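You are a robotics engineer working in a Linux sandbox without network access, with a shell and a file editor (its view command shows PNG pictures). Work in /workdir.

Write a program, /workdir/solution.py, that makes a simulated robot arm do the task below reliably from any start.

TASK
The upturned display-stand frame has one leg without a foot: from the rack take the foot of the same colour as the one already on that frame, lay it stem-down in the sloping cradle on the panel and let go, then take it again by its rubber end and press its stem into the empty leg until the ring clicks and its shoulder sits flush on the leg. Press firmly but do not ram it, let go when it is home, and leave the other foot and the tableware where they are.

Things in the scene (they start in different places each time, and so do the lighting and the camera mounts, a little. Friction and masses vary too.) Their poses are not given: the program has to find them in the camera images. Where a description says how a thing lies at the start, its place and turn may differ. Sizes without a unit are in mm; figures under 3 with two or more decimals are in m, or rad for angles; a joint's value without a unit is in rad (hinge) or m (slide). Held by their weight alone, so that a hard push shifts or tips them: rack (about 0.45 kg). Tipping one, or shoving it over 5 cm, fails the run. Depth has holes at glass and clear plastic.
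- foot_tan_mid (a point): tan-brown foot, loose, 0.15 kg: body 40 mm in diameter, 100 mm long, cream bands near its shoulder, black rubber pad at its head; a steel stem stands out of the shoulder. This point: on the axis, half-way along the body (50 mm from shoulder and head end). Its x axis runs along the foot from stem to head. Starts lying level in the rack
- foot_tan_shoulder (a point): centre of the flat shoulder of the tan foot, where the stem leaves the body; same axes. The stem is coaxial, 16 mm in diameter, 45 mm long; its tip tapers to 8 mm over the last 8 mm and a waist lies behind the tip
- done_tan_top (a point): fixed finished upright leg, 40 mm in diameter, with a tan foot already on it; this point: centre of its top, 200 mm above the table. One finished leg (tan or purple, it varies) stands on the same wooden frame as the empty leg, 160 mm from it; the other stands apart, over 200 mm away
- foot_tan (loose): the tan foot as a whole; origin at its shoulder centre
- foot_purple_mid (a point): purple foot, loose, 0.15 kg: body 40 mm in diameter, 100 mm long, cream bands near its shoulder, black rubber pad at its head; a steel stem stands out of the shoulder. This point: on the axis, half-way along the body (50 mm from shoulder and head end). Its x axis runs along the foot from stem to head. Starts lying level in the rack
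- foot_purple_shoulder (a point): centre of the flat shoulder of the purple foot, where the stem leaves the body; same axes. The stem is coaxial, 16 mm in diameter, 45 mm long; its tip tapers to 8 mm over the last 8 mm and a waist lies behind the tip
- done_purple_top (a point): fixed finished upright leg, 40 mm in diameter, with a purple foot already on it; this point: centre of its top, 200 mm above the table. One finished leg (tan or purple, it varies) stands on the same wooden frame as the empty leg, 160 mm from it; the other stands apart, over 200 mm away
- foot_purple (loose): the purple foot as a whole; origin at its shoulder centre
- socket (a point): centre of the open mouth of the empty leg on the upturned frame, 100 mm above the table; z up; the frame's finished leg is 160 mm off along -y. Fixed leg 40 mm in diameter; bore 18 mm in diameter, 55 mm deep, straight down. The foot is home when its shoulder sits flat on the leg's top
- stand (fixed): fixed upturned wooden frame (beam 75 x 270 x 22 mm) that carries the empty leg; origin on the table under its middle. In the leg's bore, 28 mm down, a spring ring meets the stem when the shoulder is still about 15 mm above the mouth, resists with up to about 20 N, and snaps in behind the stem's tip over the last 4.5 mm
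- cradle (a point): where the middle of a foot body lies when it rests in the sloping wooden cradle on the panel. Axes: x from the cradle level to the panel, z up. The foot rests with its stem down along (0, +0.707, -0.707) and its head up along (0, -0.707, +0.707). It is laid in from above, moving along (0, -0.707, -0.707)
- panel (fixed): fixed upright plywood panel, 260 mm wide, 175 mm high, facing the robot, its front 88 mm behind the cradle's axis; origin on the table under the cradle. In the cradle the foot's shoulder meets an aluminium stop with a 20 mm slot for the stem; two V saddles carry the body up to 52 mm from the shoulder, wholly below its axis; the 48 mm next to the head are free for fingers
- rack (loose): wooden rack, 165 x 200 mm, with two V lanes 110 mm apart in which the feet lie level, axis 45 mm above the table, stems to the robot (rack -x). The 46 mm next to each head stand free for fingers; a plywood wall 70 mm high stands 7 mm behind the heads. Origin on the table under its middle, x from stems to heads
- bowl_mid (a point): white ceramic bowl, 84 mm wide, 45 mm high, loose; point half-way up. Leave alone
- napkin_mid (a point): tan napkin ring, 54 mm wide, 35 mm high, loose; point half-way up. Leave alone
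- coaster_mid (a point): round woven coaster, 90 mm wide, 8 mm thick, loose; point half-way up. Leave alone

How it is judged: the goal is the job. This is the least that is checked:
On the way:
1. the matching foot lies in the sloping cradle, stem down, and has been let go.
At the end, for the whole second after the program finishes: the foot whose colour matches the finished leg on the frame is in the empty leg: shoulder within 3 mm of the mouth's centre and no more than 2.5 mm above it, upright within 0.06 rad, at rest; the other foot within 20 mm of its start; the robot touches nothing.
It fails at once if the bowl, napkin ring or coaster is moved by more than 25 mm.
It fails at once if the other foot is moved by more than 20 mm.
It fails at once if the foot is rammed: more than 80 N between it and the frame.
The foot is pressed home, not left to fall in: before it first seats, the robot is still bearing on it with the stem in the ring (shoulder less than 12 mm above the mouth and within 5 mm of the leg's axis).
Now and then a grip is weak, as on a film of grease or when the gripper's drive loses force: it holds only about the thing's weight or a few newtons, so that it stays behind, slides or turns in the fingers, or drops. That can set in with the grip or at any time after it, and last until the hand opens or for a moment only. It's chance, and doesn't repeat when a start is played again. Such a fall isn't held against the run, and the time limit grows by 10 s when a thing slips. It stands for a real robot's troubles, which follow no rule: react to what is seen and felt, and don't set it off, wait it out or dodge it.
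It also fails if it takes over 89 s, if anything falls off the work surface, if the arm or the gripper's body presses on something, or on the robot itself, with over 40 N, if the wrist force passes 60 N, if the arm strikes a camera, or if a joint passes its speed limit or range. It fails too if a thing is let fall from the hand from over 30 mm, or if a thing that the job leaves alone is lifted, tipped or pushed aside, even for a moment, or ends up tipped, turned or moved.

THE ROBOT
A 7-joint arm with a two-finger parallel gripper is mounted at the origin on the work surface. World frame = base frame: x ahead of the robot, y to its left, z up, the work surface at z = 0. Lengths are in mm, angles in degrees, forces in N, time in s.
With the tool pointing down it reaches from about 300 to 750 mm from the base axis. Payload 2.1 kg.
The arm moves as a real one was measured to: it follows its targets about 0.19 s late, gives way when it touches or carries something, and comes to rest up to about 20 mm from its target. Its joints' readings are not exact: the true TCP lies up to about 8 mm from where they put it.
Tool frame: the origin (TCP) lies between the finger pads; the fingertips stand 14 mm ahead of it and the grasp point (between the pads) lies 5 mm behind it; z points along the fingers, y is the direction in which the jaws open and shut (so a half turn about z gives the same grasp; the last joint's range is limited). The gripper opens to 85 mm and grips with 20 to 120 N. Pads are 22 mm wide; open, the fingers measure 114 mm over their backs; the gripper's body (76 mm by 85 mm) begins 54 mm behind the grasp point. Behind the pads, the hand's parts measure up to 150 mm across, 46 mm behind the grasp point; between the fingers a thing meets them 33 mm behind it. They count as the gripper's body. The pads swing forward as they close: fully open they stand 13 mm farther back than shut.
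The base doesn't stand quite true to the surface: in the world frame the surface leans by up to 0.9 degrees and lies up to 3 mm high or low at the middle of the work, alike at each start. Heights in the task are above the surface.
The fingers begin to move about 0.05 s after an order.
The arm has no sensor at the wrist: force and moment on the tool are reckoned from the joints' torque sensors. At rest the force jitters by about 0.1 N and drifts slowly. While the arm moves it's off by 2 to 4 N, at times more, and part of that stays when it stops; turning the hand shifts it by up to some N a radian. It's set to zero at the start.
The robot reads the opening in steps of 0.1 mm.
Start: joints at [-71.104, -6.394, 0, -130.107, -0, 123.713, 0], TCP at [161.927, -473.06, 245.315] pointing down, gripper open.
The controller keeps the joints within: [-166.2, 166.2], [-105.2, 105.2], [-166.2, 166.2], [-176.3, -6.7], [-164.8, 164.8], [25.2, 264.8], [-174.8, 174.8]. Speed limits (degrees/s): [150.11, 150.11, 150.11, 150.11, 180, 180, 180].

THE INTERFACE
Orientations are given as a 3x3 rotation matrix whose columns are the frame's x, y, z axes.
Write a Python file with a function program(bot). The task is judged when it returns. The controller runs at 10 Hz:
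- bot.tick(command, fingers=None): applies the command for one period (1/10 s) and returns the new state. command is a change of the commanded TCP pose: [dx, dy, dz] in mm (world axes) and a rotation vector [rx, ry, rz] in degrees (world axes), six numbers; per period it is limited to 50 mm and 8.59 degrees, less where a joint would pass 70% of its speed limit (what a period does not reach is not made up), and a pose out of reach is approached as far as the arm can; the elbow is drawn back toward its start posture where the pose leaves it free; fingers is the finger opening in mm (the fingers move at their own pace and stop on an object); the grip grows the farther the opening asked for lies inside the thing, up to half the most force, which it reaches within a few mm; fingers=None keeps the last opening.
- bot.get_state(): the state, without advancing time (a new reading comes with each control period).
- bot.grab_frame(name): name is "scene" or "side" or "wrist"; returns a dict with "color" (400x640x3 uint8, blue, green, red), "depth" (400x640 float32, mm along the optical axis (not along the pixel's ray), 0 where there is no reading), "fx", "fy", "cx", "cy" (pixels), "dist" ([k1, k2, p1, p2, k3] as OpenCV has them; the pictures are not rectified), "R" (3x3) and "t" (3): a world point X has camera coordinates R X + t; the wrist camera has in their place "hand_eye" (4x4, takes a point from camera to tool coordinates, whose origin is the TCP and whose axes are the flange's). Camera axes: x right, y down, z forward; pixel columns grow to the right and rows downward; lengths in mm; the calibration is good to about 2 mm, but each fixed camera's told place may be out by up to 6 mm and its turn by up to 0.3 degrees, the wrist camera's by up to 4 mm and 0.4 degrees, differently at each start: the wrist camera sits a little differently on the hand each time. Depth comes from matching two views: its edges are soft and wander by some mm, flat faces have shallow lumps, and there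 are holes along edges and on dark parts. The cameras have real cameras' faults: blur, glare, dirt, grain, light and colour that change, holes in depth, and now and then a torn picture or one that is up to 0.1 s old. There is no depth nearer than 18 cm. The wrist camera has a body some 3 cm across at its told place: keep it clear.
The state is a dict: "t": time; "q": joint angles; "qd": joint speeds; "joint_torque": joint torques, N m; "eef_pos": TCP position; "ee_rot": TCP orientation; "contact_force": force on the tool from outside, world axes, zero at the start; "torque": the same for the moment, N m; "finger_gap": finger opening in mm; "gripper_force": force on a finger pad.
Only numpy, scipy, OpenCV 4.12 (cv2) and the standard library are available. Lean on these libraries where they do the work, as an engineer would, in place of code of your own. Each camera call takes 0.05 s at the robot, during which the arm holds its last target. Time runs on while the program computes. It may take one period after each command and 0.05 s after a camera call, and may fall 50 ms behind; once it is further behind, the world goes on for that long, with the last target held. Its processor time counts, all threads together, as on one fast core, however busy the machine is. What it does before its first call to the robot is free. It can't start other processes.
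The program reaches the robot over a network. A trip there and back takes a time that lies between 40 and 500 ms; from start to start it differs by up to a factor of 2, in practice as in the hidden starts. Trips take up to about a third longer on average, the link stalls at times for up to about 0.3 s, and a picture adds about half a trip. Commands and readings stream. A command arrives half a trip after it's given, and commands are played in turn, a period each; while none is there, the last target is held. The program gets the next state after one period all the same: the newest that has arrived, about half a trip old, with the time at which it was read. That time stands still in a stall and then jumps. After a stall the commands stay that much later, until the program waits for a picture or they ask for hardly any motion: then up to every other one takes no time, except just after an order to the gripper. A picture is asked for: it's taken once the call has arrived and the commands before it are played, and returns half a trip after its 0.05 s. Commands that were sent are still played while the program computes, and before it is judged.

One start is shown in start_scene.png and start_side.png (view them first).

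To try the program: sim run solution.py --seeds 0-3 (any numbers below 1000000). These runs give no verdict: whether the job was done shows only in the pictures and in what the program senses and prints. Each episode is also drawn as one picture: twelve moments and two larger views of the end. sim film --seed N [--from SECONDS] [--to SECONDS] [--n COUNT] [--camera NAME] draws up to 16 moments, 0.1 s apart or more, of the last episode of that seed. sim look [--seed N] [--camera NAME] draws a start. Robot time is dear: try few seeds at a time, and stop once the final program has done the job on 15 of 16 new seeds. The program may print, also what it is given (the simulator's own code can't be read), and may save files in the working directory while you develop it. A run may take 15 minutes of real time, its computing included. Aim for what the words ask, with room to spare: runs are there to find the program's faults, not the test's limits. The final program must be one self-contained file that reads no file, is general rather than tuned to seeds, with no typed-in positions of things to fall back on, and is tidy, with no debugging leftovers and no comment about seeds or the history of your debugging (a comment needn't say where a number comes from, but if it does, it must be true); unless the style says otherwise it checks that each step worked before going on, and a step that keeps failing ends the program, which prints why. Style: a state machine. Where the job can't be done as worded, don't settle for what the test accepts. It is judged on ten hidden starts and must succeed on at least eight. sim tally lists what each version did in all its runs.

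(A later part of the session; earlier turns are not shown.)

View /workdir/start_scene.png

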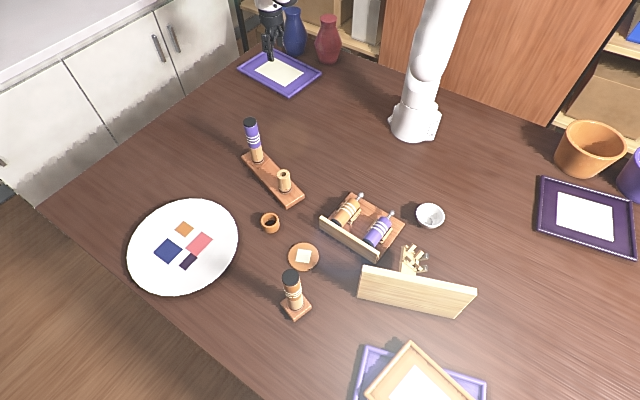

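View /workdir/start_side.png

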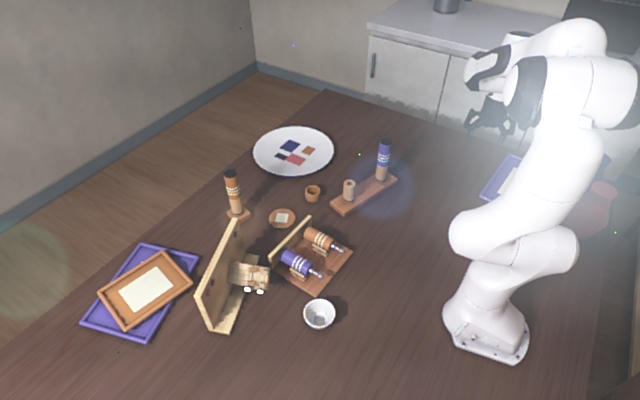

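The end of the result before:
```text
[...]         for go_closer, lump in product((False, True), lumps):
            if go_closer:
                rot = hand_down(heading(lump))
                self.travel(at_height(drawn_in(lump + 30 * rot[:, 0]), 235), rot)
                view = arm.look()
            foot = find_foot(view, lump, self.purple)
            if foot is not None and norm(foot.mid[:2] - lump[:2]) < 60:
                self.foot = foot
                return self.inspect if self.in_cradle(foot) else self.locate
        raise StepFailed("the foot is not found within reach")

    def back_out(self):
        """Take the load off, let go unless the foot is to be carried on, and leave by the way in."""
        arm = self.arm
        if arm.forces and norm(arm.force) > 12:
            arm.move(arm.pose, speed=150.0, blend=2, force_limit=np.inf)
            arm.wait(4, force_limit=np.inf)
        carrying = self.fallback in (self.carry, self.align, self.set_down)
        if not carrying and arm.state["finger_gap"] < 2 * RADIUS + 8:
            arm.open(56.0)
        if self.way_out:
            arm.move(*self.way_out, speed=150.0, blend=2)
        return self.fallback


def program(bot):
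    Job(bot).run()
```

```bash
cd /workdir && sim tally 2>&1 | tail -60; ls -t /tmp/bash_jobs.*/ | head -5; for d in $(ls -td /tmp/bash_jobs.*/* | head -5); do grep -l "seed 1010" $d/stdout; done
```

```bash
cd /workdir && sed -n 356,820p solution.py
```

View /workdir/pics/film_77_1012.png

```text
version 1, dev/p0.py: 1 runs, on seeds 0; peak wrist force 0 N, highest fall 0 mm, largest shift of a thing to be left alone 0 mm
version 2, dev/p1.py: 1 runs, on seeds 0; peak wrist force 2 N, highest fall 0 mm, largest shift of a thing to be left alone 0 mm
version 3, dev/p2.py: 1 runs, on seeds 1; peak wrist force 2 N, highest fall 0 mm, largest shift of a thing to be left alone 0 mm
version 4, dev/p0.py: 24 runs, on seeds 0-23; peak wrist force 0 N, highest fall 0 mm, largest shift of a thing to be left alone 0 mm
version 5, dev/rec.py: 14 runs, on seeds 0-11; peak wrist force 34 N, highest fall 1 mm, largest shift of a thing to be left alone 2 mm
version 6, dev/fault.py: 8 runs, on seeds 18-24; peak wrist force 29 N, highest fall 136 mm, largest shift of a thing to be left alone 11 mm
version 7, dev/fault.py: 8 runs, on seeds 25-29; peak wrist force 34 N, highest fall 51 mm, largest shift of a thing to be left alone 2 mm
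version 8, dev/fault.py: 4 runs, on seeds 30-33; peak wrist force 29 N, highest fall 68 mm, largest shift of a thing to be left alone 1 mm
version 9, solution.py as it stands: 16 runs, on seeds 1000-1015; peak wrist force 30 N, highest fall 0 mm, largest shift of a thing to be left alone 1 mm
90b862ba3862
```

```text
    region = view.valid & (norm(view.points - near) < 80) & (view.points[..., 2] > 15)
    weight = cv2.blur(view.valid.astype(np.float32), (5, 5))
    smooth = view.rays * (cv2.blur(view.depth, (5, 5)) / np.maximum(weight, 0.01))[..., None]
    v, u = np.array(np.nonzero(region[2:-2, 2:-2])) + 2
    normals = np.cross(smooth[v + 2, u] - smooth[v - 2, u], smooth[v, u + 2] - smooth[v, u - 2])
    normals = unit(normals @ view.rot.T + 1e-9)
    points, colours = view.points[v, u], view.colour[v, u]
    centres = points - RADIUS * normals
    rng = np.random.default_rng(0)
    unexplained = np.arange(len(points))

    def support(foot, index):
        s, r = along_and_off(centres[index], foot)
        return index[(r < 4) & (np.abs(s) < 65) & (np.abs(normals[index] @ foot.axis) < 0.3)]

    for _ in range(3):
        if len(unexplained) < 200:
            break
        a, b, sample = rng.choice(unexplained, (3, 20000))
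        span = norm(centres[a] - centres[b])
        axis = (centres[a] - centres[b]) / np.maximum(span, 1)[:, None]
        askew = np.maximum(np.abs((axis * normals[a]).sum(1)), np.abs((axis * normals[b]).sum(1)))
        curved = (normals[a] * normals[b]).sum(1) < 0.95
        pairs = np.flatnonzero((span > 25) & (span < 90) & (askew < 0.2) & curved)[:300]
        guesses = [Foot((centres[a[k]] + centres[b[k]]) / 2, axis[k]) for k in pairs]
        if not guesses:
            break
        foot = max(guesses, key=lambda guess: len(support(guess, sample[:1500])))
        foot, _ = place_along_axis(view, fit_cylinder(points[support(foot, unexplained)], foot))
        s, r = along_and_off(points, foot)
        on = (np.abs(s) < HALF - 5) & (np.abs(r - RADIUS) < 3) & (along_and_off(centres, foot)[1] < 8)
        if on.sum() > 100:
            foot, agreement = place_along_axis(view, fit_cylinder(points[on], foot))
            lying = foot.mid[2] > RADIUS - 6 and abs(foot.axis[2]) < 0.95        # unlike a leg or a beam
            other_colour = purpleness(colours[on]) * (1 if purple else -1) < -0.04
            if agreement > 0.5 and lying and not other_colour:
                return foot
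        unexplained = unexplained[foot_distance(points[unexplained], foot) > 4]
    return None


def find_held(view, pose, expected):
    """How the foot sits in the hand (tool frame).

    Most of it is too near for depth. The model is fitted to the right-hand edge of the hole it
    leaves in the depth picture, and to whatever depth there is on its far end.
    """
    pos, rot = pose
    points = (view.points - pos) @ rot
    seen = view.valid & (np.abs(points[..., 1]) < RADIUS + 5) & (norm(points) < 140)
    # The hole is a pixel wider than the foot.
    mask = cv2.erode(hand_outline(~view.valid | seen).astype(np.uint8), np.ones((3, 3), np.uint8))
    edge = np.vstack([c[:, 0] for c in cv2.findContours(mask, cv2.RETR_LIST, cv2.CHAIN_APPROX_NONE)[0]])
    edge = edge[(edge[:, 0] > 335) & (edge[:, 0] < 395) & (edge[:, 1] > 1) & (edge[:, 1] < 236)]
    if len(edge) < 12:
        raise StepFailed("the foot is not seen in the hand")
    u, v = edge[::len(edge) // 70 + 1].T
    depths = np.arange(75, 270, 1.5)[:, None]
    rays = view.rays[v, u] @ view.rot.T @ rot
    sight_lines = (view.eye - pos) @ rot + rays[:, None] * depths
    surface = points[cv2.erode(mask * seen, np.ones((4, 4), np.uint8)) > 0]
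    surface = surface[::len(surface) // 50 + 1]
    s = (GRASP_POINT - expected.mid) @ expected.axis
    pivot, pitch = expected.mid + s * expected.axis, pitch_of(expected)

    def model(change):
        """Shift through the pads (x, y, z), swing about them, and a little play between them."""
        axis = unit(turn(Y, pitch + change[3])[:, 0] + np.radians(change[4]) * Y)
        return Foot(pivot + change[:3] - s * axis, axis)

    def misfit(change):
        foot = model(change)
        return np.r_[foot_distance(sight_lines, foot).min(1), 0.6 * foot_distance(surface, foot),
                     change * [1.5, 0.7, 1, 0.2, 1]]

    def agreement(fit):
        return np.mean(np.abs(fit.fun[:-5]) < 1.2)

    def fit_from(start):
        limits = np.array([40, 1.6, 40, 130, 2.5])
        return least_squares(misfit, np.clip(start, -limits, limits), bounds=(-limits, limits),
                             method="dogbox", loss="cauchy", xtol=1e-3, ftol=1e-3, max_nfev=25)

    best = fit_from(np.zeros(5))
    if agreement(best) < 0.75 or norm(best.x) > 5:
        slips = [(0, 15, 0), (5, 8, 15), (20, 0, 0), (25, 8, 12),
                 (45, 0, 0), (60, 10, 5), (90, 10, 0), (-20, 0, 0)]
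        fits = [fit_from(np.r_[sink * Z - slide * turn(Y, pitch + swing)[:, 0], swing, 0])
                for swing, slide, sink in slips if pitch + swing < 125]
        best = min(best, *fits, key=lambda fit: fit.cost)
        # Distance from the camera is the least sure, so try nearer and farther as well.
        fits = [fit_from(best.x + [0, 0, sink, 0, 0]) for sink in (-7, 7)]
        best = min(best, *fits, key=lambda fit: fit.cost)
    if agreement(best) < 0.65:
        raise StepFailed("the foot's place in the hand is unclear")
    return model(best.x * [1, 0, 1, 1, 0])


# Where the wrist camera sees the bands of a foot held across the fingers, and of one held by its end.
BANDS_ACROSS, BANDS_END_ON = np.s_[150:345, 322:358], np.s_[185:255, 322:342]


def bands_moved(before, after, window):
    """Whether the held foot's markings shifted between two wrist pictures."""
    def edges(view):
        strip = view.colour[window].astype(np.float32).mean(1)
        return gaussian_filter1d(np.log(strip + 20), 1.5, axis=0, order=1)

    match = cv2.matchTemplate(edges(after), edges(before)[15:-15], cv2.TM_CCOEFF_NORMED)[:, 0]
    return match[13:18].max() < max(0.55, match.max() - 0.05)


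def find_cradle(view, guess):
    """The panel's frame, from three planes: the table, the panel's front and the sloping plate."""
    floor, up = view.table(guess.origin, 350)
    p = view.points[view.valid]
    p = p[norm(p - guess.origin - CRADLE_HEIGHT * Z) < 200]
    height = (p - floor) @ up
    x, y, _ = ((p - guess.origin) @ guess.axes).T
    face = p[(np.abs(x - PANEL_OFFSET) < 25) & (np.abs(y) < 115) & (height > 30) & (height < 165)]
    wall, inward = fit_plane(face, guess.axes[:, 0], (10, 4, 2, 2), "panel")
    axes = axes_from(up, inward)[:, [1, 2, 0]]
    origin = guess.origin + ((floor - guess.origin) @ up) * up
    origin = origin + ((wall - origin) @ axes[:, 0] - PANEL_OFFSET) * axes[:, 0]
    x, y, z = ((p - origin) @ axes).T
    plate = (x > 35) & (x < 78) & (np.abs(y) < 55) & (z > 68) & (z < 95)
    offsets = (y + z - CRADLE_HEIGHT + PLATE_DEPTH * np.sqrt(2))[plate]
    if len(offsets) < 100 or np.mean(np.abs(offsets - np.median(offsets)) < 2.5) < 0.6:
        raise StepFailed("the cradle's plate is not in view")
    return Place(origin + np.median(offsets) * axes[:, 1], axes)


def find_top(view, guess, height):
    """Centre of an upright leg's or foot's round top, the table's normal, and the top's height."""
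    floor, up = view.table(guess, 300)
    h = (view.points - floor) @ up
    near = view.valid & (norm(view.points[..., :2] - guess[:2]) < 55)
    high = h[near & (h > height - 10) & (h < height + 30)]
    if len(high) < 200:
        raise StepFailed("the top is not in view")
    level = np.median(high[high > np.percentile(high, 90) - 4])
    v, u = np.nonzero(near & (np.abs(h - level) < 4))
    hull = cv2.convexHull(np.column_stack([u, v]).astype(np.int32))
    disc = cv2.fillConvexPoly(np.zeros(h.shape, np.uint8), hull, 1)
    u, v = cv2.findContours(disc, cv2.RETR_EXTERNAL, cv2.CHAIN_APPROX_NONE)[0][0][:, 0].T
    # Depth wears away right-hand edges more than left-hand ones, which moves the disc 0.7 px.
    rays = (view.rays[v, u] + 0.7 / view.lens[0, 0] * X) @ view.rot.T
    rim = view.eye + rays * ((level + (floor - view.eye) @ up) / (rays @ up))[:, None]
    fit = least_squares(lambda c: norm(rim[:, :2] - c[:2]) - c[2], np.append(rim[:, :2].mean(0), RADIUS),
                        loss="cauchy", f_scale=0.7)
    if abs(fit.x[2] - RADIUS) > 2.5 or np.median(np.abs(fit.fun)) > 0.9:
        raise StepFailed("the top does not look round")
    return np.append(fit.x[:2], rim[:, 2].mean()), up, level


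def in_the_way(points, pose, gap):
    """How many of the points the open hand would sweep through on its way in to `pose`."""
    x, y, z = ((points - pose[0]) @ pose[1]).T
    across, wide = np.abs(x), np.abs(y)
    fingers = (across < 12) & (wide < gap / 2 + 15) & (z < FINGERTIP)
    links = (across < 22) & (wide < (gap / 3 + 54) * np.interp(z, (-45, -15), (1, 0.6))) & (z < -28)
    body = (across < 48) & (wide < 50) & (z < -52)
    camera = (np.abs(x + 80) < 25) & (wide < 30) & (z < -105)
    return int((fingers | links | body | camera).sum())


def choose_grasp(foot, jaws, places, obstacles, table):
    """TCP pose and opening for a grasp across the foot at one of `places` from its head, or None.

    An upright, deep grasp at the first place is best; it leans, rises or narrows where room is short.
    """
    pitch = max(np.degrees(np.arcsin(foot.axis[2])), 0)
    floor, up = table

    def drawback(lean, depth, from_head, gap):
        return 2 * abs(lean) + 5 * (10 - depth) + 4 * abs(from_head - places[0]) + (66 - gap)

    best, least = None, 400
    options = product((0, 12, -12, 22, -22, 32, -32), (10, 4, -2), places, (66, 52))
    for option in sorted(options, key=lambda option: drawback(*option)):
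        lean, depth, from_head, gap = option
        if drawback(*option) >= least:
            break
        pos, rot = tool_pose(foot, turn(foot.axis, lean) @ jaws, hold(-depth * Z, from_head, pitch))
        lowest = (pos + FINGERTIP * rot[:, 2] - floor) @ up - (gap / 2 + 8) * abs(rot[:, 1] @ up)
        if lowest > 1.5 and norm((pos - 200 * rot[:, 2])[:2]) < REACH:
            crowding = sum(in_the_way(obstacles, (pos + rise * Z, rot), gap) for rise in (0, 35))
            cost = drawback(*option) + crowding
            if cost < least:
                best, least = ((pos, rot), gap), cost
    return best

# -------------------------------------------------------------------------------- motion


LINKS = [(0, 333, 0), (0, 0, -90), (0, 316, 90), (82.5, 0, 90), (-82.5, 384, -90), (0, 0, 90), (88, 0, 90)]
DITHER = np.array([0.35, -0.35, 0.3, 0.75, -1.2, 0.5, 2.0])     # degrees, joint by joint
PERIOD = 0.1
TURN_STEP, JOINT_STEP = 7.0, 8.0                                # most the hand or a joint turns in a period
FIRM_GRIP = 45.0                                                # a sound grip reads about 60 N


def jacobian(state):
    """TCP motion (mm, degrees) per degree of each joint. LINKS are modified DH parameters."""
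    rot, origin, axes, origins = np.eye(3), np.zeros(3), [], []
    joints = Rotation.from_euler("XZ", [(link[2], q) for link, q in zip(LINKS, state["q"])], degrees=True)
    for (a, d, _), joint in zip(LINKS, joints.as_matrix()):
        origin = origin + a * rot[:, 0] + d * rot @ joint[:, 2]
        rot = rot @ joint
        axes.append(rot[:, 2])
        origins.append(origin)
    return np.hstack([np.radians(np.cross(axes, state["eef_pos"] - np.array(origins))), axes]).T


class Arm:
    """Motion, gripper and cameras.

    The joints stick within about a degree of their targets. For fine moves the target is dithered
    at 5 Hz, which frees them while hardly shaking the hand, and a trim learns the remaining sag.
    """

    def __init__(self, bot):
        self.bot = bot
        self.state = bot.get_state()
        self.goal = self.sent = self.pose
        self.trim = np.zeros(6)
        self.past = deque([(*self.goal, self.trim)] * 8, maxlen=8)
        self.errors, self.forces = deque(maxlen=2), deque(maxlen=2)
        self.sign = 1
        self.fingers, self.holding, self.faltered = None, False, False
        self.optics, self.shift = {}, None

    @property
    def pose(self):
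        return np.array(self.state["eef_pos"]), np.array(self.state["ee_rot"])

    @property
    def error(self):
        """Goal minus TCP position in tool axes; like the force, a mean over one dither cycle."""
        return np.mean(self.errors, axis=0) @ self.goal[1]

    @property
    def force(self):
        return np.mean(self.forces, axis=0)

    @property
    def firm(self):
        return self.state["gripper_force"] > FIRM_GRIP

    def step(self, pos, rot, dither=0.0, learn=None, force_limit=22.0):
        """One period toward a pose. `learn` projects on the directions in which the trim may adapt."""
        self.sign = -self.sign
        offset = self.trim + self.sign * dither * jacobian(self.state) @ DITHER
        target = pos + offset[:3], turn(offset[3:]) @ rot
        command = np.r_[target[0] - self.sent[0], turn_between(target[1], self.sent[1])]
        self.state = self.bot.tick(command, self.fingers)
        self.goal, self.sent = (pos, rot), target
        self.past.append((pos, rot, self.trim))
        here, facing = self.pose
        self.errors.append(pos - here)
        self.forces.append(self.state["contact_force"])
        if learn is not None:
            # The reading answers the commands of about half a second ago.
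            sag = np.mean([np.r_[p - here, turn_between(r, facing)] + trim
                           for p, r, trim in list(self.past)[:4]], axis=0)
            change = 0.3 * (sag - self.trim)
            self.trim = self.trim + np.r_[learn @ change[:3], change[3:]]
        self.faltered |= not self.firm
        if self.holding and self.state["finger_gap"] < 2 * RADIUS - 7:
            raise Dropped("the foot slipped out of the fingers")
        if norm(self.force) > force_limit:
            raise StepFailed(f"the hand met {norm(self.force):.0f} N of resistance")

    def wait(self, ticks, **options):
        for _ in range(ticks):
            self.step(*self.goal, **options)

    def move(self, *poses, speed=330.0, blend=4, **options):
        """Straight lines through the poses, with corners and ends rounded over `blend` periods."""
        pos, rot = self.goal
        recent = deque([self.goal] * blend, maxlen=blend)
        ahead = list(poses)
        resting = 0
        while ahead or resting < blend - 1:
            if ahead:
                rest = np.r_[ahead[0][0] - pos, turn_between(ahead[0][1], rot)]
                joints = np.linalg.pinv(jacobian(self.state), 1e-3) @ rest
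                ticks = max(1, norm(rest[:3]) / (speed * PERIOD), norm(rest[3:]) / TURN_STEP,
                            np.abs(joints).max() / JOINT_STEP)
                pos, rot = pos + rest[:3] / ticks, turn(rest[3:] / ticks) @ rot
                if ticks == 1:
                    ahead.pop(0)
            else:
                resting += 1
            recent.append((pos, rot))
            positions, rotations = zip(*recent)
            self.step(np.mean(positions, axis=0), Rotation.from_matrix(rotations).mean().as_matrix(), **options)

    def slide(self, pos, speed, **options):
        """A slow, straight move, held to its line."""
        way = unit(pos - self.goal[0])
        self.move((pos, self.goal[1]), speed=speed, blend=2, dither=1.0,
                  learn=np.eye(3) - np.outer(way, way), **options)

    def settle(self, tolerance):
        """Servo until the TCP stays within `tolerance` (tool axes) of its goal."""
        self.wait(4, dither=1.0)
        inside = 0
        for _ in range(25):
            self.step(*self.goal, dither=1.0, learn=np.eye(3))
            straight = norm(turn_between(self.goal[1], self.pose[1])) < 1.2
            inside = inside + 1 if straight and np.all(np.abs(self.error) < tolerance) else 0
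            if inside == 2:
                break
        if np.any(np.abs(self.error) > np.add(tolerance, 3)):
            raise StepFailed("the arm does not reach its target")

    def touch(self, free):
        """Servo on until the goal is reached or something resists. `free` is the force in the open."""
        self.wait(3, dither=1.0)
        for _ in range(7):
            left = self.goal[1] @ self.error
            if norm(left) < 2.5 or (free - self.force) @ unit(left) > 4:
                break
            self.step(*self.goal, dither=1.0, learn=np.eye(3))

    def close(self):
        self.fingers = 2 * RADIUS - 15
        for _ in range(15):
            before = self.state
            self.wait(1)
            gap = self.state["finger_gap"]
            if gap < 2 * RADIUS + 4 and self.state["t"] > before["t"] and before["finger_gap"] - gap < 0.4:
                break
        if abs(gap - 2 * RADIUS) > 4:
            raise StepFailed("the fingers did not close on the foot")
        self.holding, self.faltered = True, False

    def open(self, gap):
        self.holding, self.fingers = False, gap
        for _ in range(20):
            self.wait(1, force_limit=np.inf)
            if self.state["finger_gap"] > 2 * RADIUS + 8:
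                return
        raise StepFailed("the fingers do not open")

    def calibrate(self):
        self.shift = camera_shift(self.bot.grab_frame("wrist"))

    def snap(self, camera="wrist"):
        frame = self.bot.grab_frame(camera)
        self.state = self.bot.get_state()
        if camera not in self.optics:
            self.optics[camera] = optics_of(frame)
        if camera != "wrist":
            rot = np.asarray(frame["R"]).T
            return View(frame, *self.optics[camera], rot, -rot @ frame["t"])
        mount, (pos, rot) = np.asarray(frame["hand_eye"]), self.pose
        eye = pos + rot @ mount[:3] @ np.append(self.shift, 1)
        return View(frame, *self.optics[camera], rot @ mount[:3, :3], eye)

    def look(self):
        """A wrist picture taken at rest, so that the pose read with it is the pose it was taken at."""
        self.wait(6)
        for _ in range(5):
            view = self.snap()
            speed = jacobian(self.state) @ self.state["qd"]
            if norm(speed[:3]) < 5 and norm(speed[3:]) < 1:
                break
        return view

# ------------------------------------------------------------------------------- the job


class Job:
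    """The state machine. Each state does one step, checks it, and returns the next state.

    survey > locate > pick > carry > lay > inspect > regrasp > align > insert > press > verify

    A failed step goes through `back_out` to its `fallback`. A lost foot leads to `search`, one that
    has fallen where its head is hemmed in to `set_down`, and one that is not quite home to `regrip`.
    """

    MAX_FAILURES = 4

    def __init__(self, bot):
        self.arm = Arm(bot)
        self.map = self.cradle = self.purple = None
        self.socket, self.up, self.leg_height = None, Z, LEG_HEIGHT
        self.foot = self.held = None            # the foot in the world, and in the hand
        self.obstacles = self.table = None
        self.cradle_measured = False
        self.press_force = 24.0
        self.fallback = self.way_out = None
        self.retries = 0                        # earlier failures of the present state

    def run(self):
        failures = Counter()
        state = self.survey
        while state:
            print(f"{self.arm.state['t']:5.1f} s  {state.__name__}")
            if state != self.back_out:
                self.fallback, self.way_out = state, None
            self.retries, trim = failures[state.__name__], self.arm.trim
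            try:
                state = state()
            except StepFailed as why:
                self.arm.trim = trim        # what it learned while blocked is of no use
                failures[state.__name__] += 1
                print(f"         {state.__name__} failed: {why}")
                if failures[state.__name__] >= self.MAX_FAILURES:
                    print(f"Stopped: {state.__name__} keeps failing ({why}).")
                    return
                if isinstance(why, Dropped):
                    self.arm.holding, self.fallback = False, self.search
                state = self.back_out
        print("Done: the foot is home.")

    # -- helpers

    def rest(self):
        """A foot at rest in the cradle, the jaws' direction there, and the way out of the cradle."""
        origin, axes = self.cradle
        return Foot(origin + CRADLE_HEIGHT * axes[:, 2], axes @ unit(Z - Y)), -axes[:, 0], axes @ unit(Z + Y)

    def home(self):
        """The TCP pose at which the held foot's shoulder sits on the leg."""
        return tool_pose(Foot(self.socket + HALF * self.up, self.up), self.rest()[1], self.held)

    def in_cradle(self, foot):
        rest = self.rest()[0]
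        return norm(foot.mid - rest.mid) < 10 and abs(foot.axis @ rest.axis) > np.cos(np.radians(6))

    def travel(self, pos, rot):
        """Go up, across above everything that stands in between, and down."""
        here, facing = self.arm.goal
        hang = 120.0 if self.arm.holding else FINGERTIP
        level = max(self.map.highest(here, pos, 50) + hang + 20, self.map.highest(here, pos, 125) + 35)
        start, end = at_height(here, max(level, here[2])), at_height(pos, max(level, pos[2]))
        # A wide turn must go the way round that the last joint allows.
        yaws = [heading(p) + twist_at(p, np.cross(r[:, 1], -Z)) for p, r in ((here, facing), (pos, rot))]
        middle = [((start + end) / 2, hand_down(np.mean(yaws)))] if np.ptp(yaws) > 150 else []
        speed = 330.0 if self.arm.holding else 400.0
        self.arm.move((start, facing), *middle, (end, rot), (pos, rot), speed=speed, blend=5)

    def approach(self, pose, gap):
        """Come in along the fingers, opened to `gap`, until they are around the foot."""
        arm, (pos, rot) = self.arm, pose
        self.way_out = [(pos - 50 * rot[:, 2], rot)]
        arm.fingers = gap
        arm.move(*self.way_out, speed=180.0, blend=3, dither=1.0)
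        arm.settle((4.0, 2.0, 6.0))
        arm.slide(pos, 70.0, force_limit=15.0)
        arm.settle((1.8, 1.1, 2.0))

    def grip(self, foot):
        """Close the fingers and note how the foot sits between them."""
        self.arm.close()
        pos, rot = self.arm.pose
        self.held = Foot((foot.mid - pos) @ rot * [1, 0, 1], unit(foot.axis @ rot * [1, 0, 1]))

    def secure(self, foot, lift, bands):
        """Grip and lift a little. If the grip gives or the foot moves in it, set it back and grip anew.

        `bands` is where the wrist camera can watch the foot; with None only the pad force tells.
```

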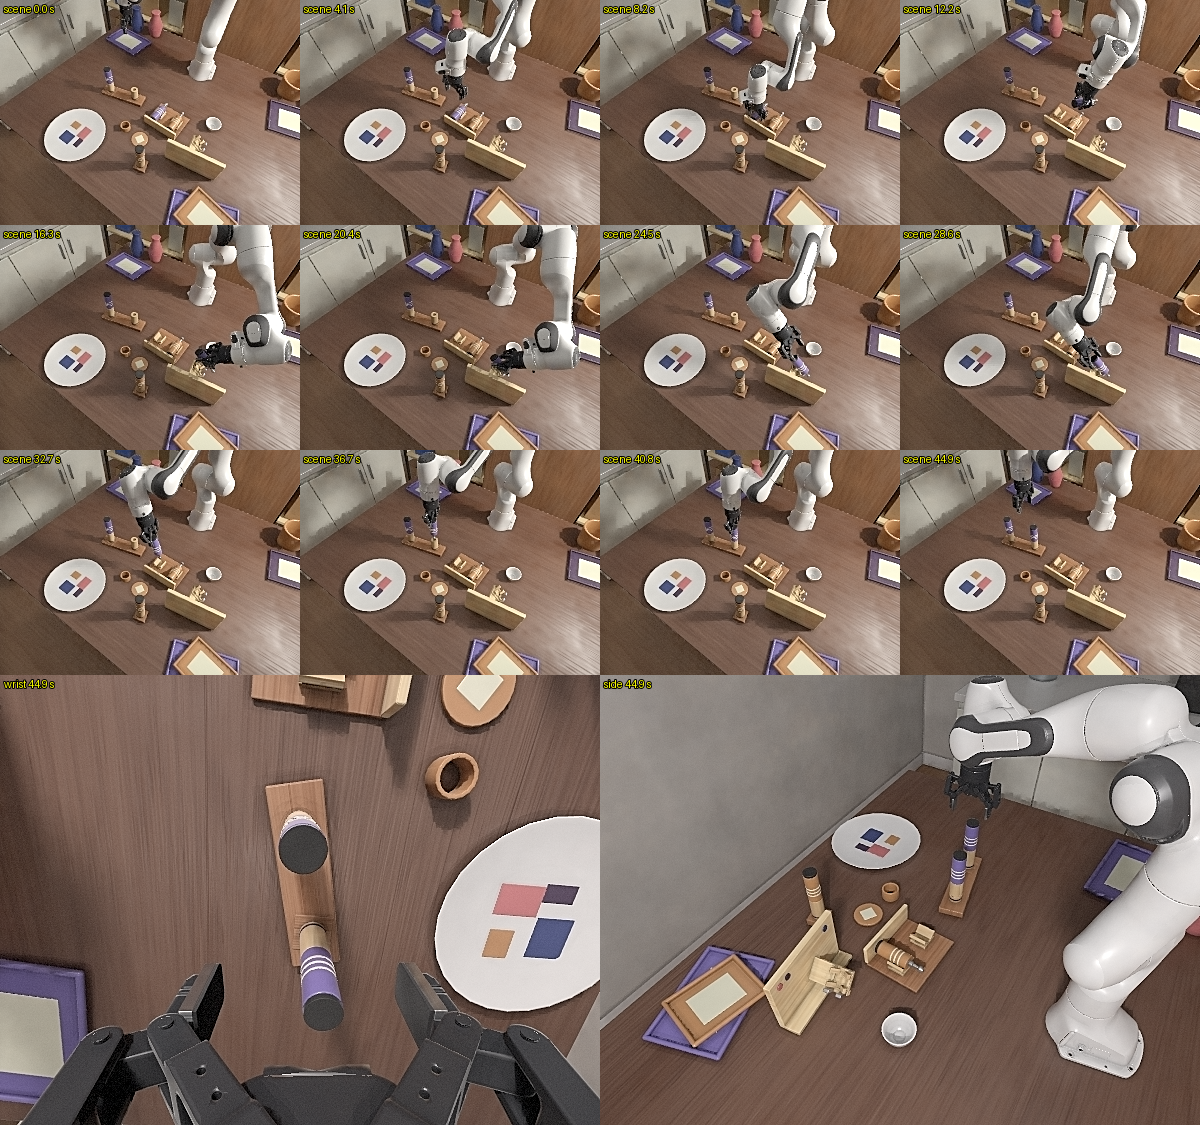

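```bash
cd /workdir && ls -R /tmp/bash_jobs.*/ | tail -8; grep -rl "seed 1008" /tmp/bash_jobs.* 2>/dev/null; ls -t pics | head -12; sim --help 2>&1 | head -30
```

View /workdir/pics/film_77_1008.png

View /workdir/pics/film_77_1009.png

View /workdir/pics/film_77_1011.png

```text
/tmp/bash_jobs.1000/:
e5d2470a90d4

/tmp/bash_jobs.1000/e5d2470a90d4:
pid
stderr
stdout
waiter
film_77_1015.png
film_77_1014.png
film_77_1013.png
film_77_1012.png
film_77_1011.png
film_77_1010.png
film_77_1009.png
film_77_1008.png
film_69_1007.png
film_69_1006.png
film_69_1005.png
film_69_1004.png
usage: sim [-h] {run,look,film,tally} ...

positional arguments:
  {run,look,film,tally}

options:
  -h, --help            show this help message and exit
```

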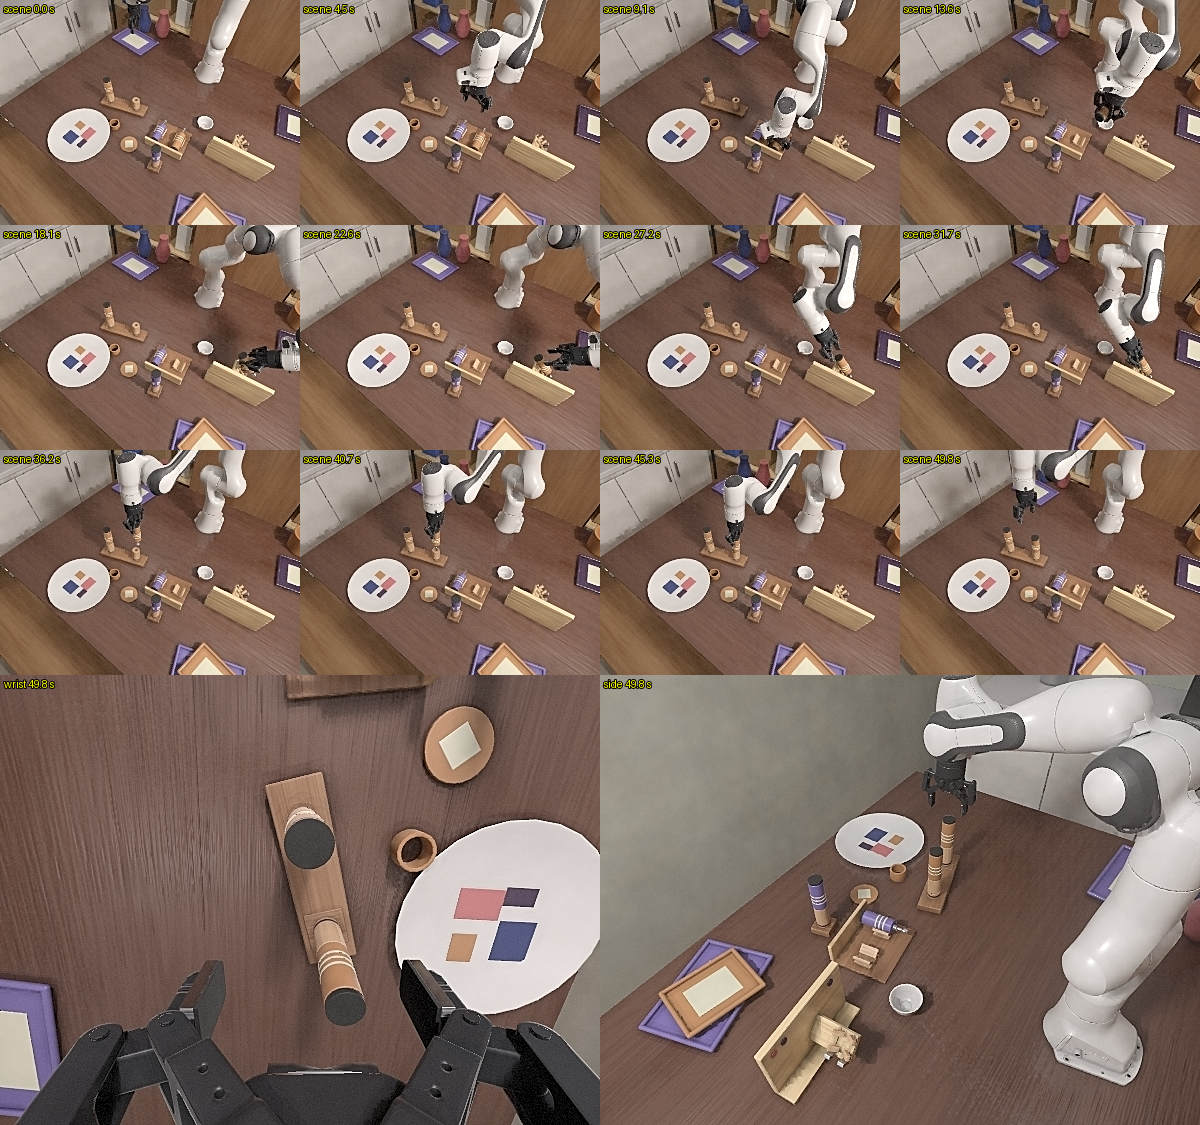

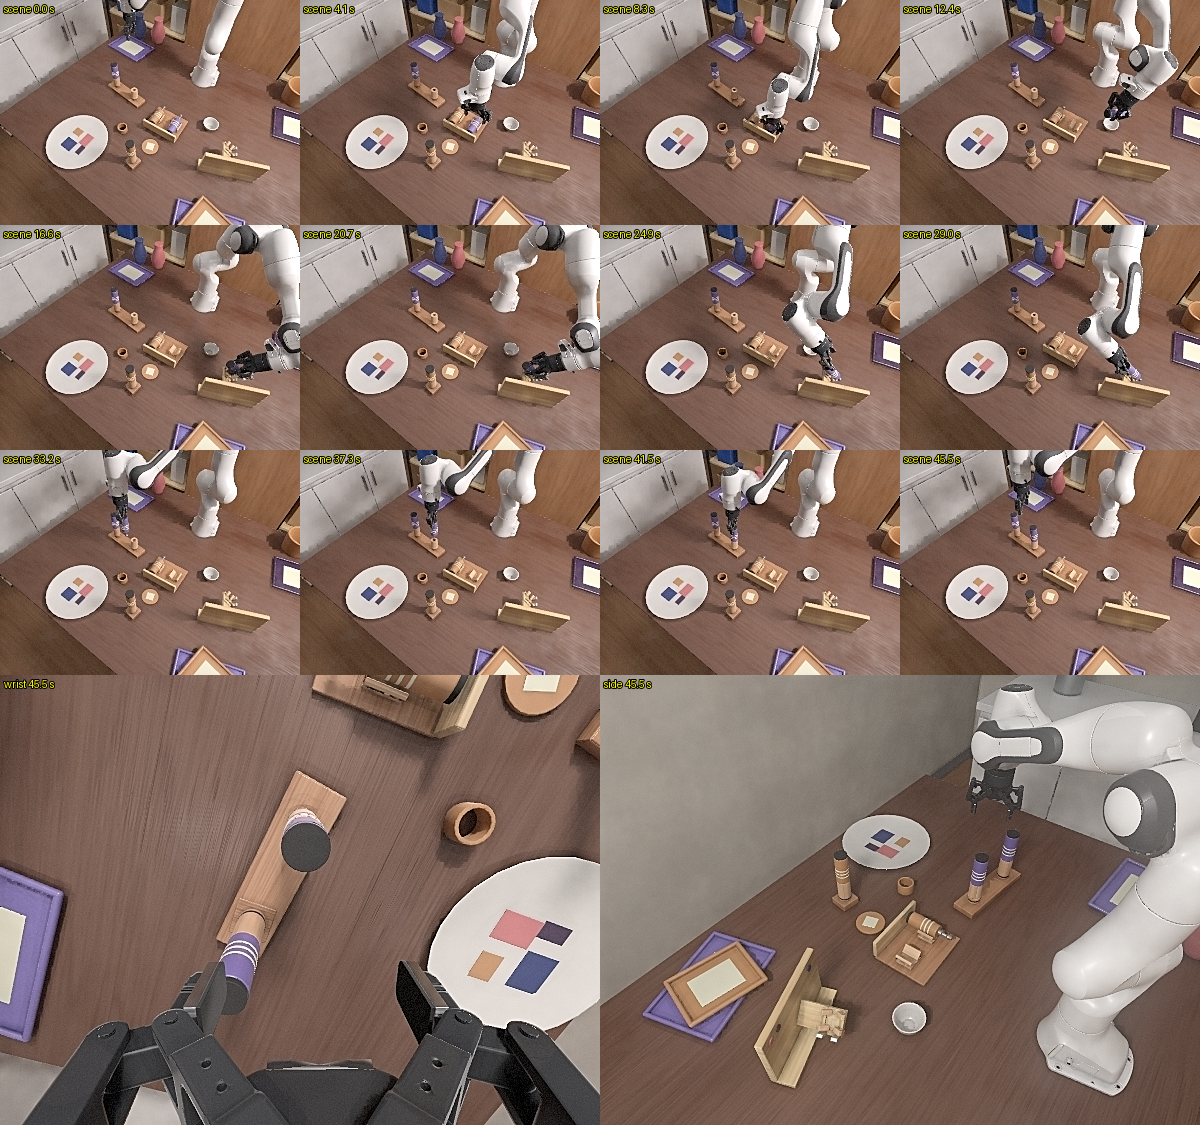

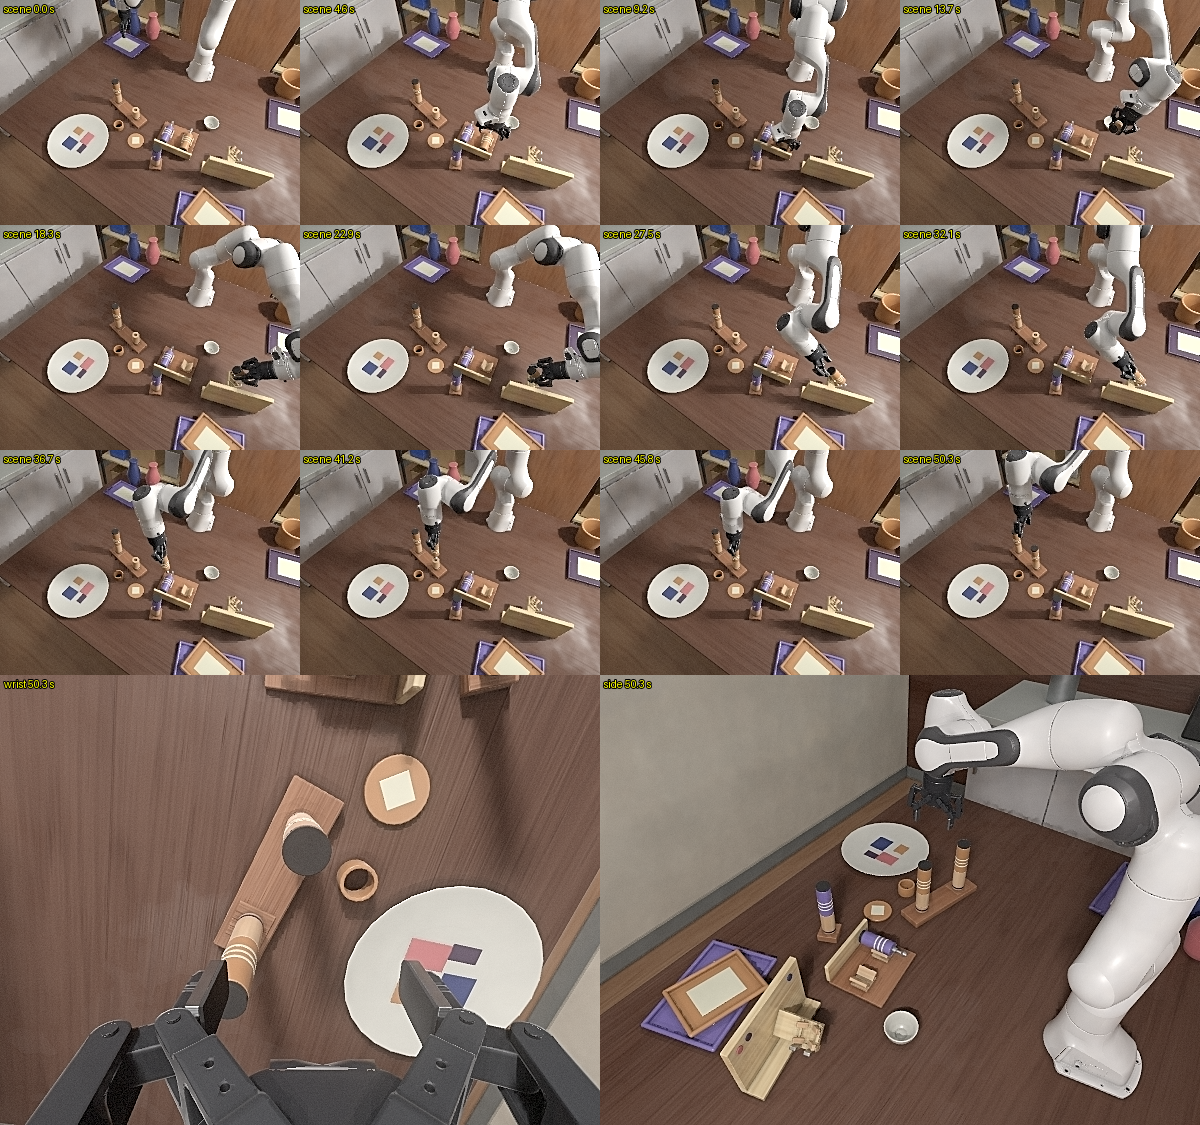

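```bash
cd /workdir && python3 -c "
import cv2,numpy as np,glob
t=[]
for s in range(1000,1016):
    im=cv2.imread(glob.glob(f'pics/film_*_{s}.png')[0])[755:1105,740:1100].copy()
    cv2.putText(im,str(s),(5,22),0,0.7,(0,255,255),2); t.append(im)
cv2.imwrite('dev/ends.png',np.vstack([np.hstack(t[i:i+4]) for i in range(0,16,4)]))
"; grep -n -i -E "seed|debug|open\(['\"]|imwrite|np\.save|TODO" solution.py
```

View /workdir/dev/ends.png

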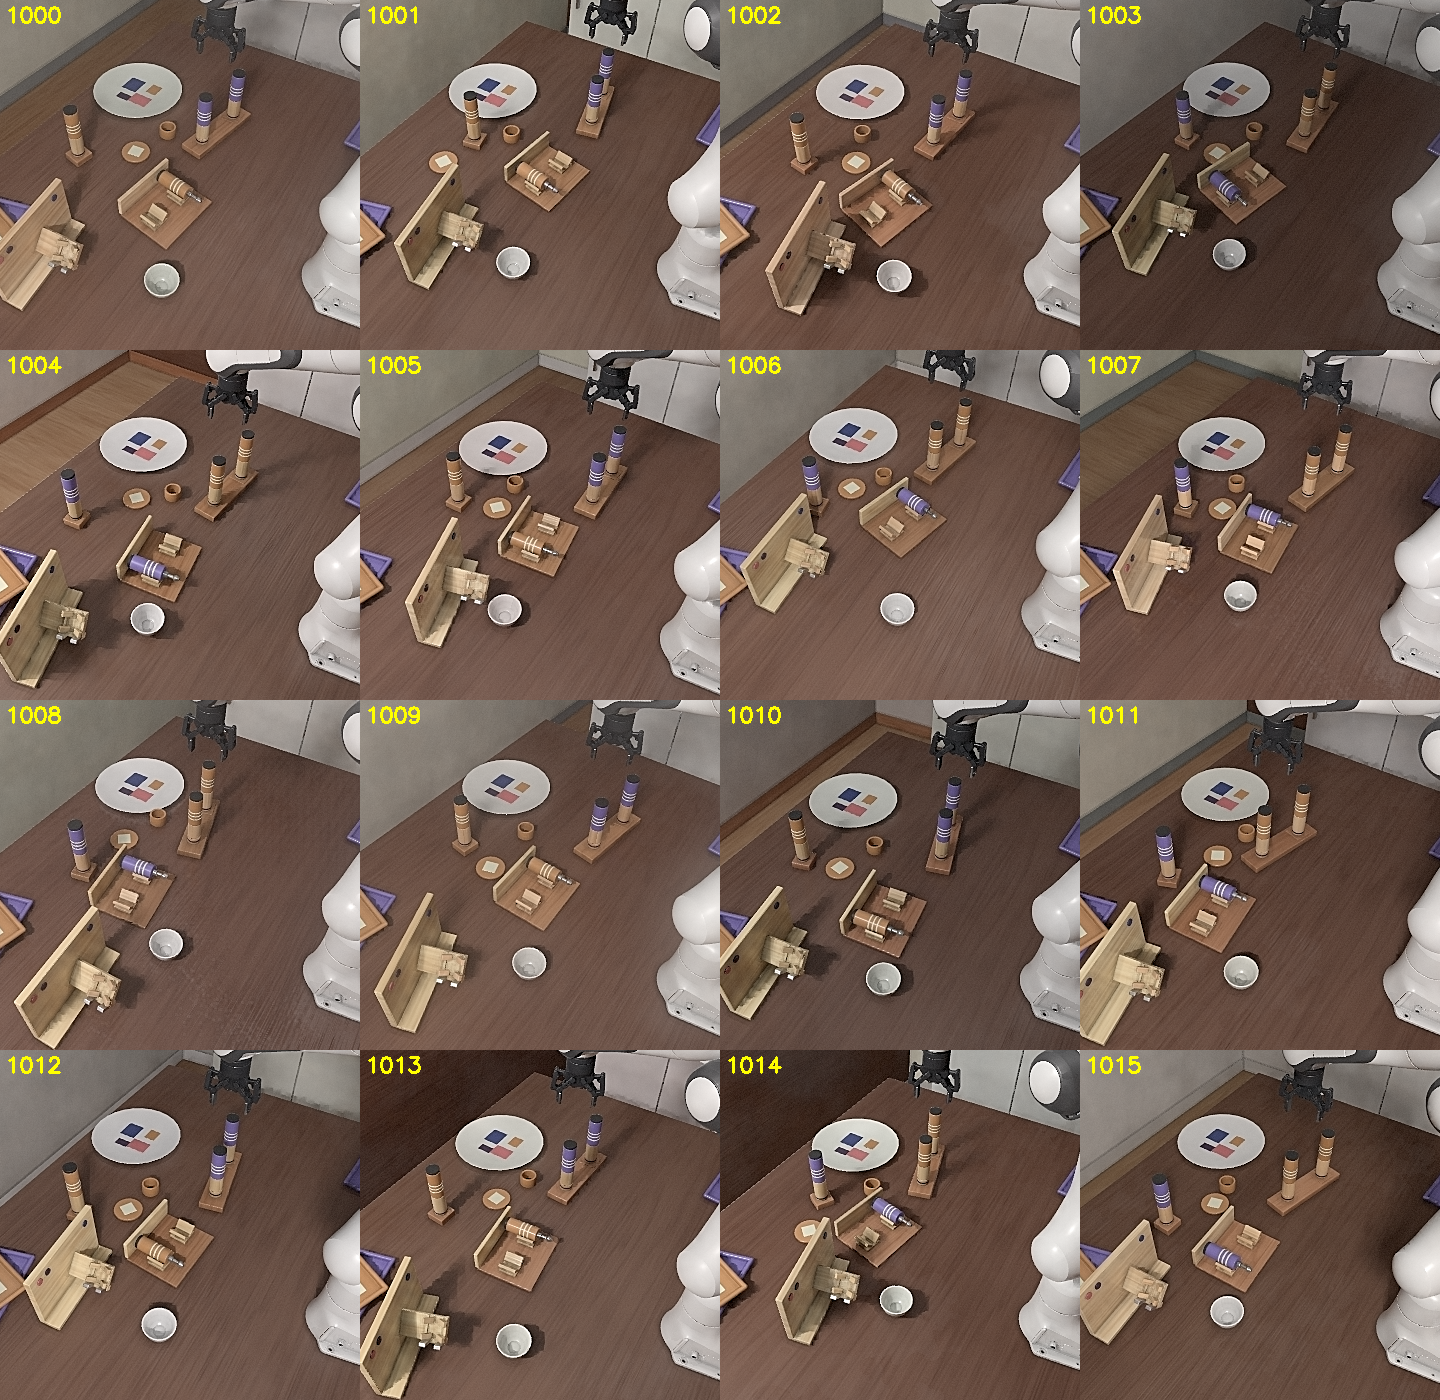

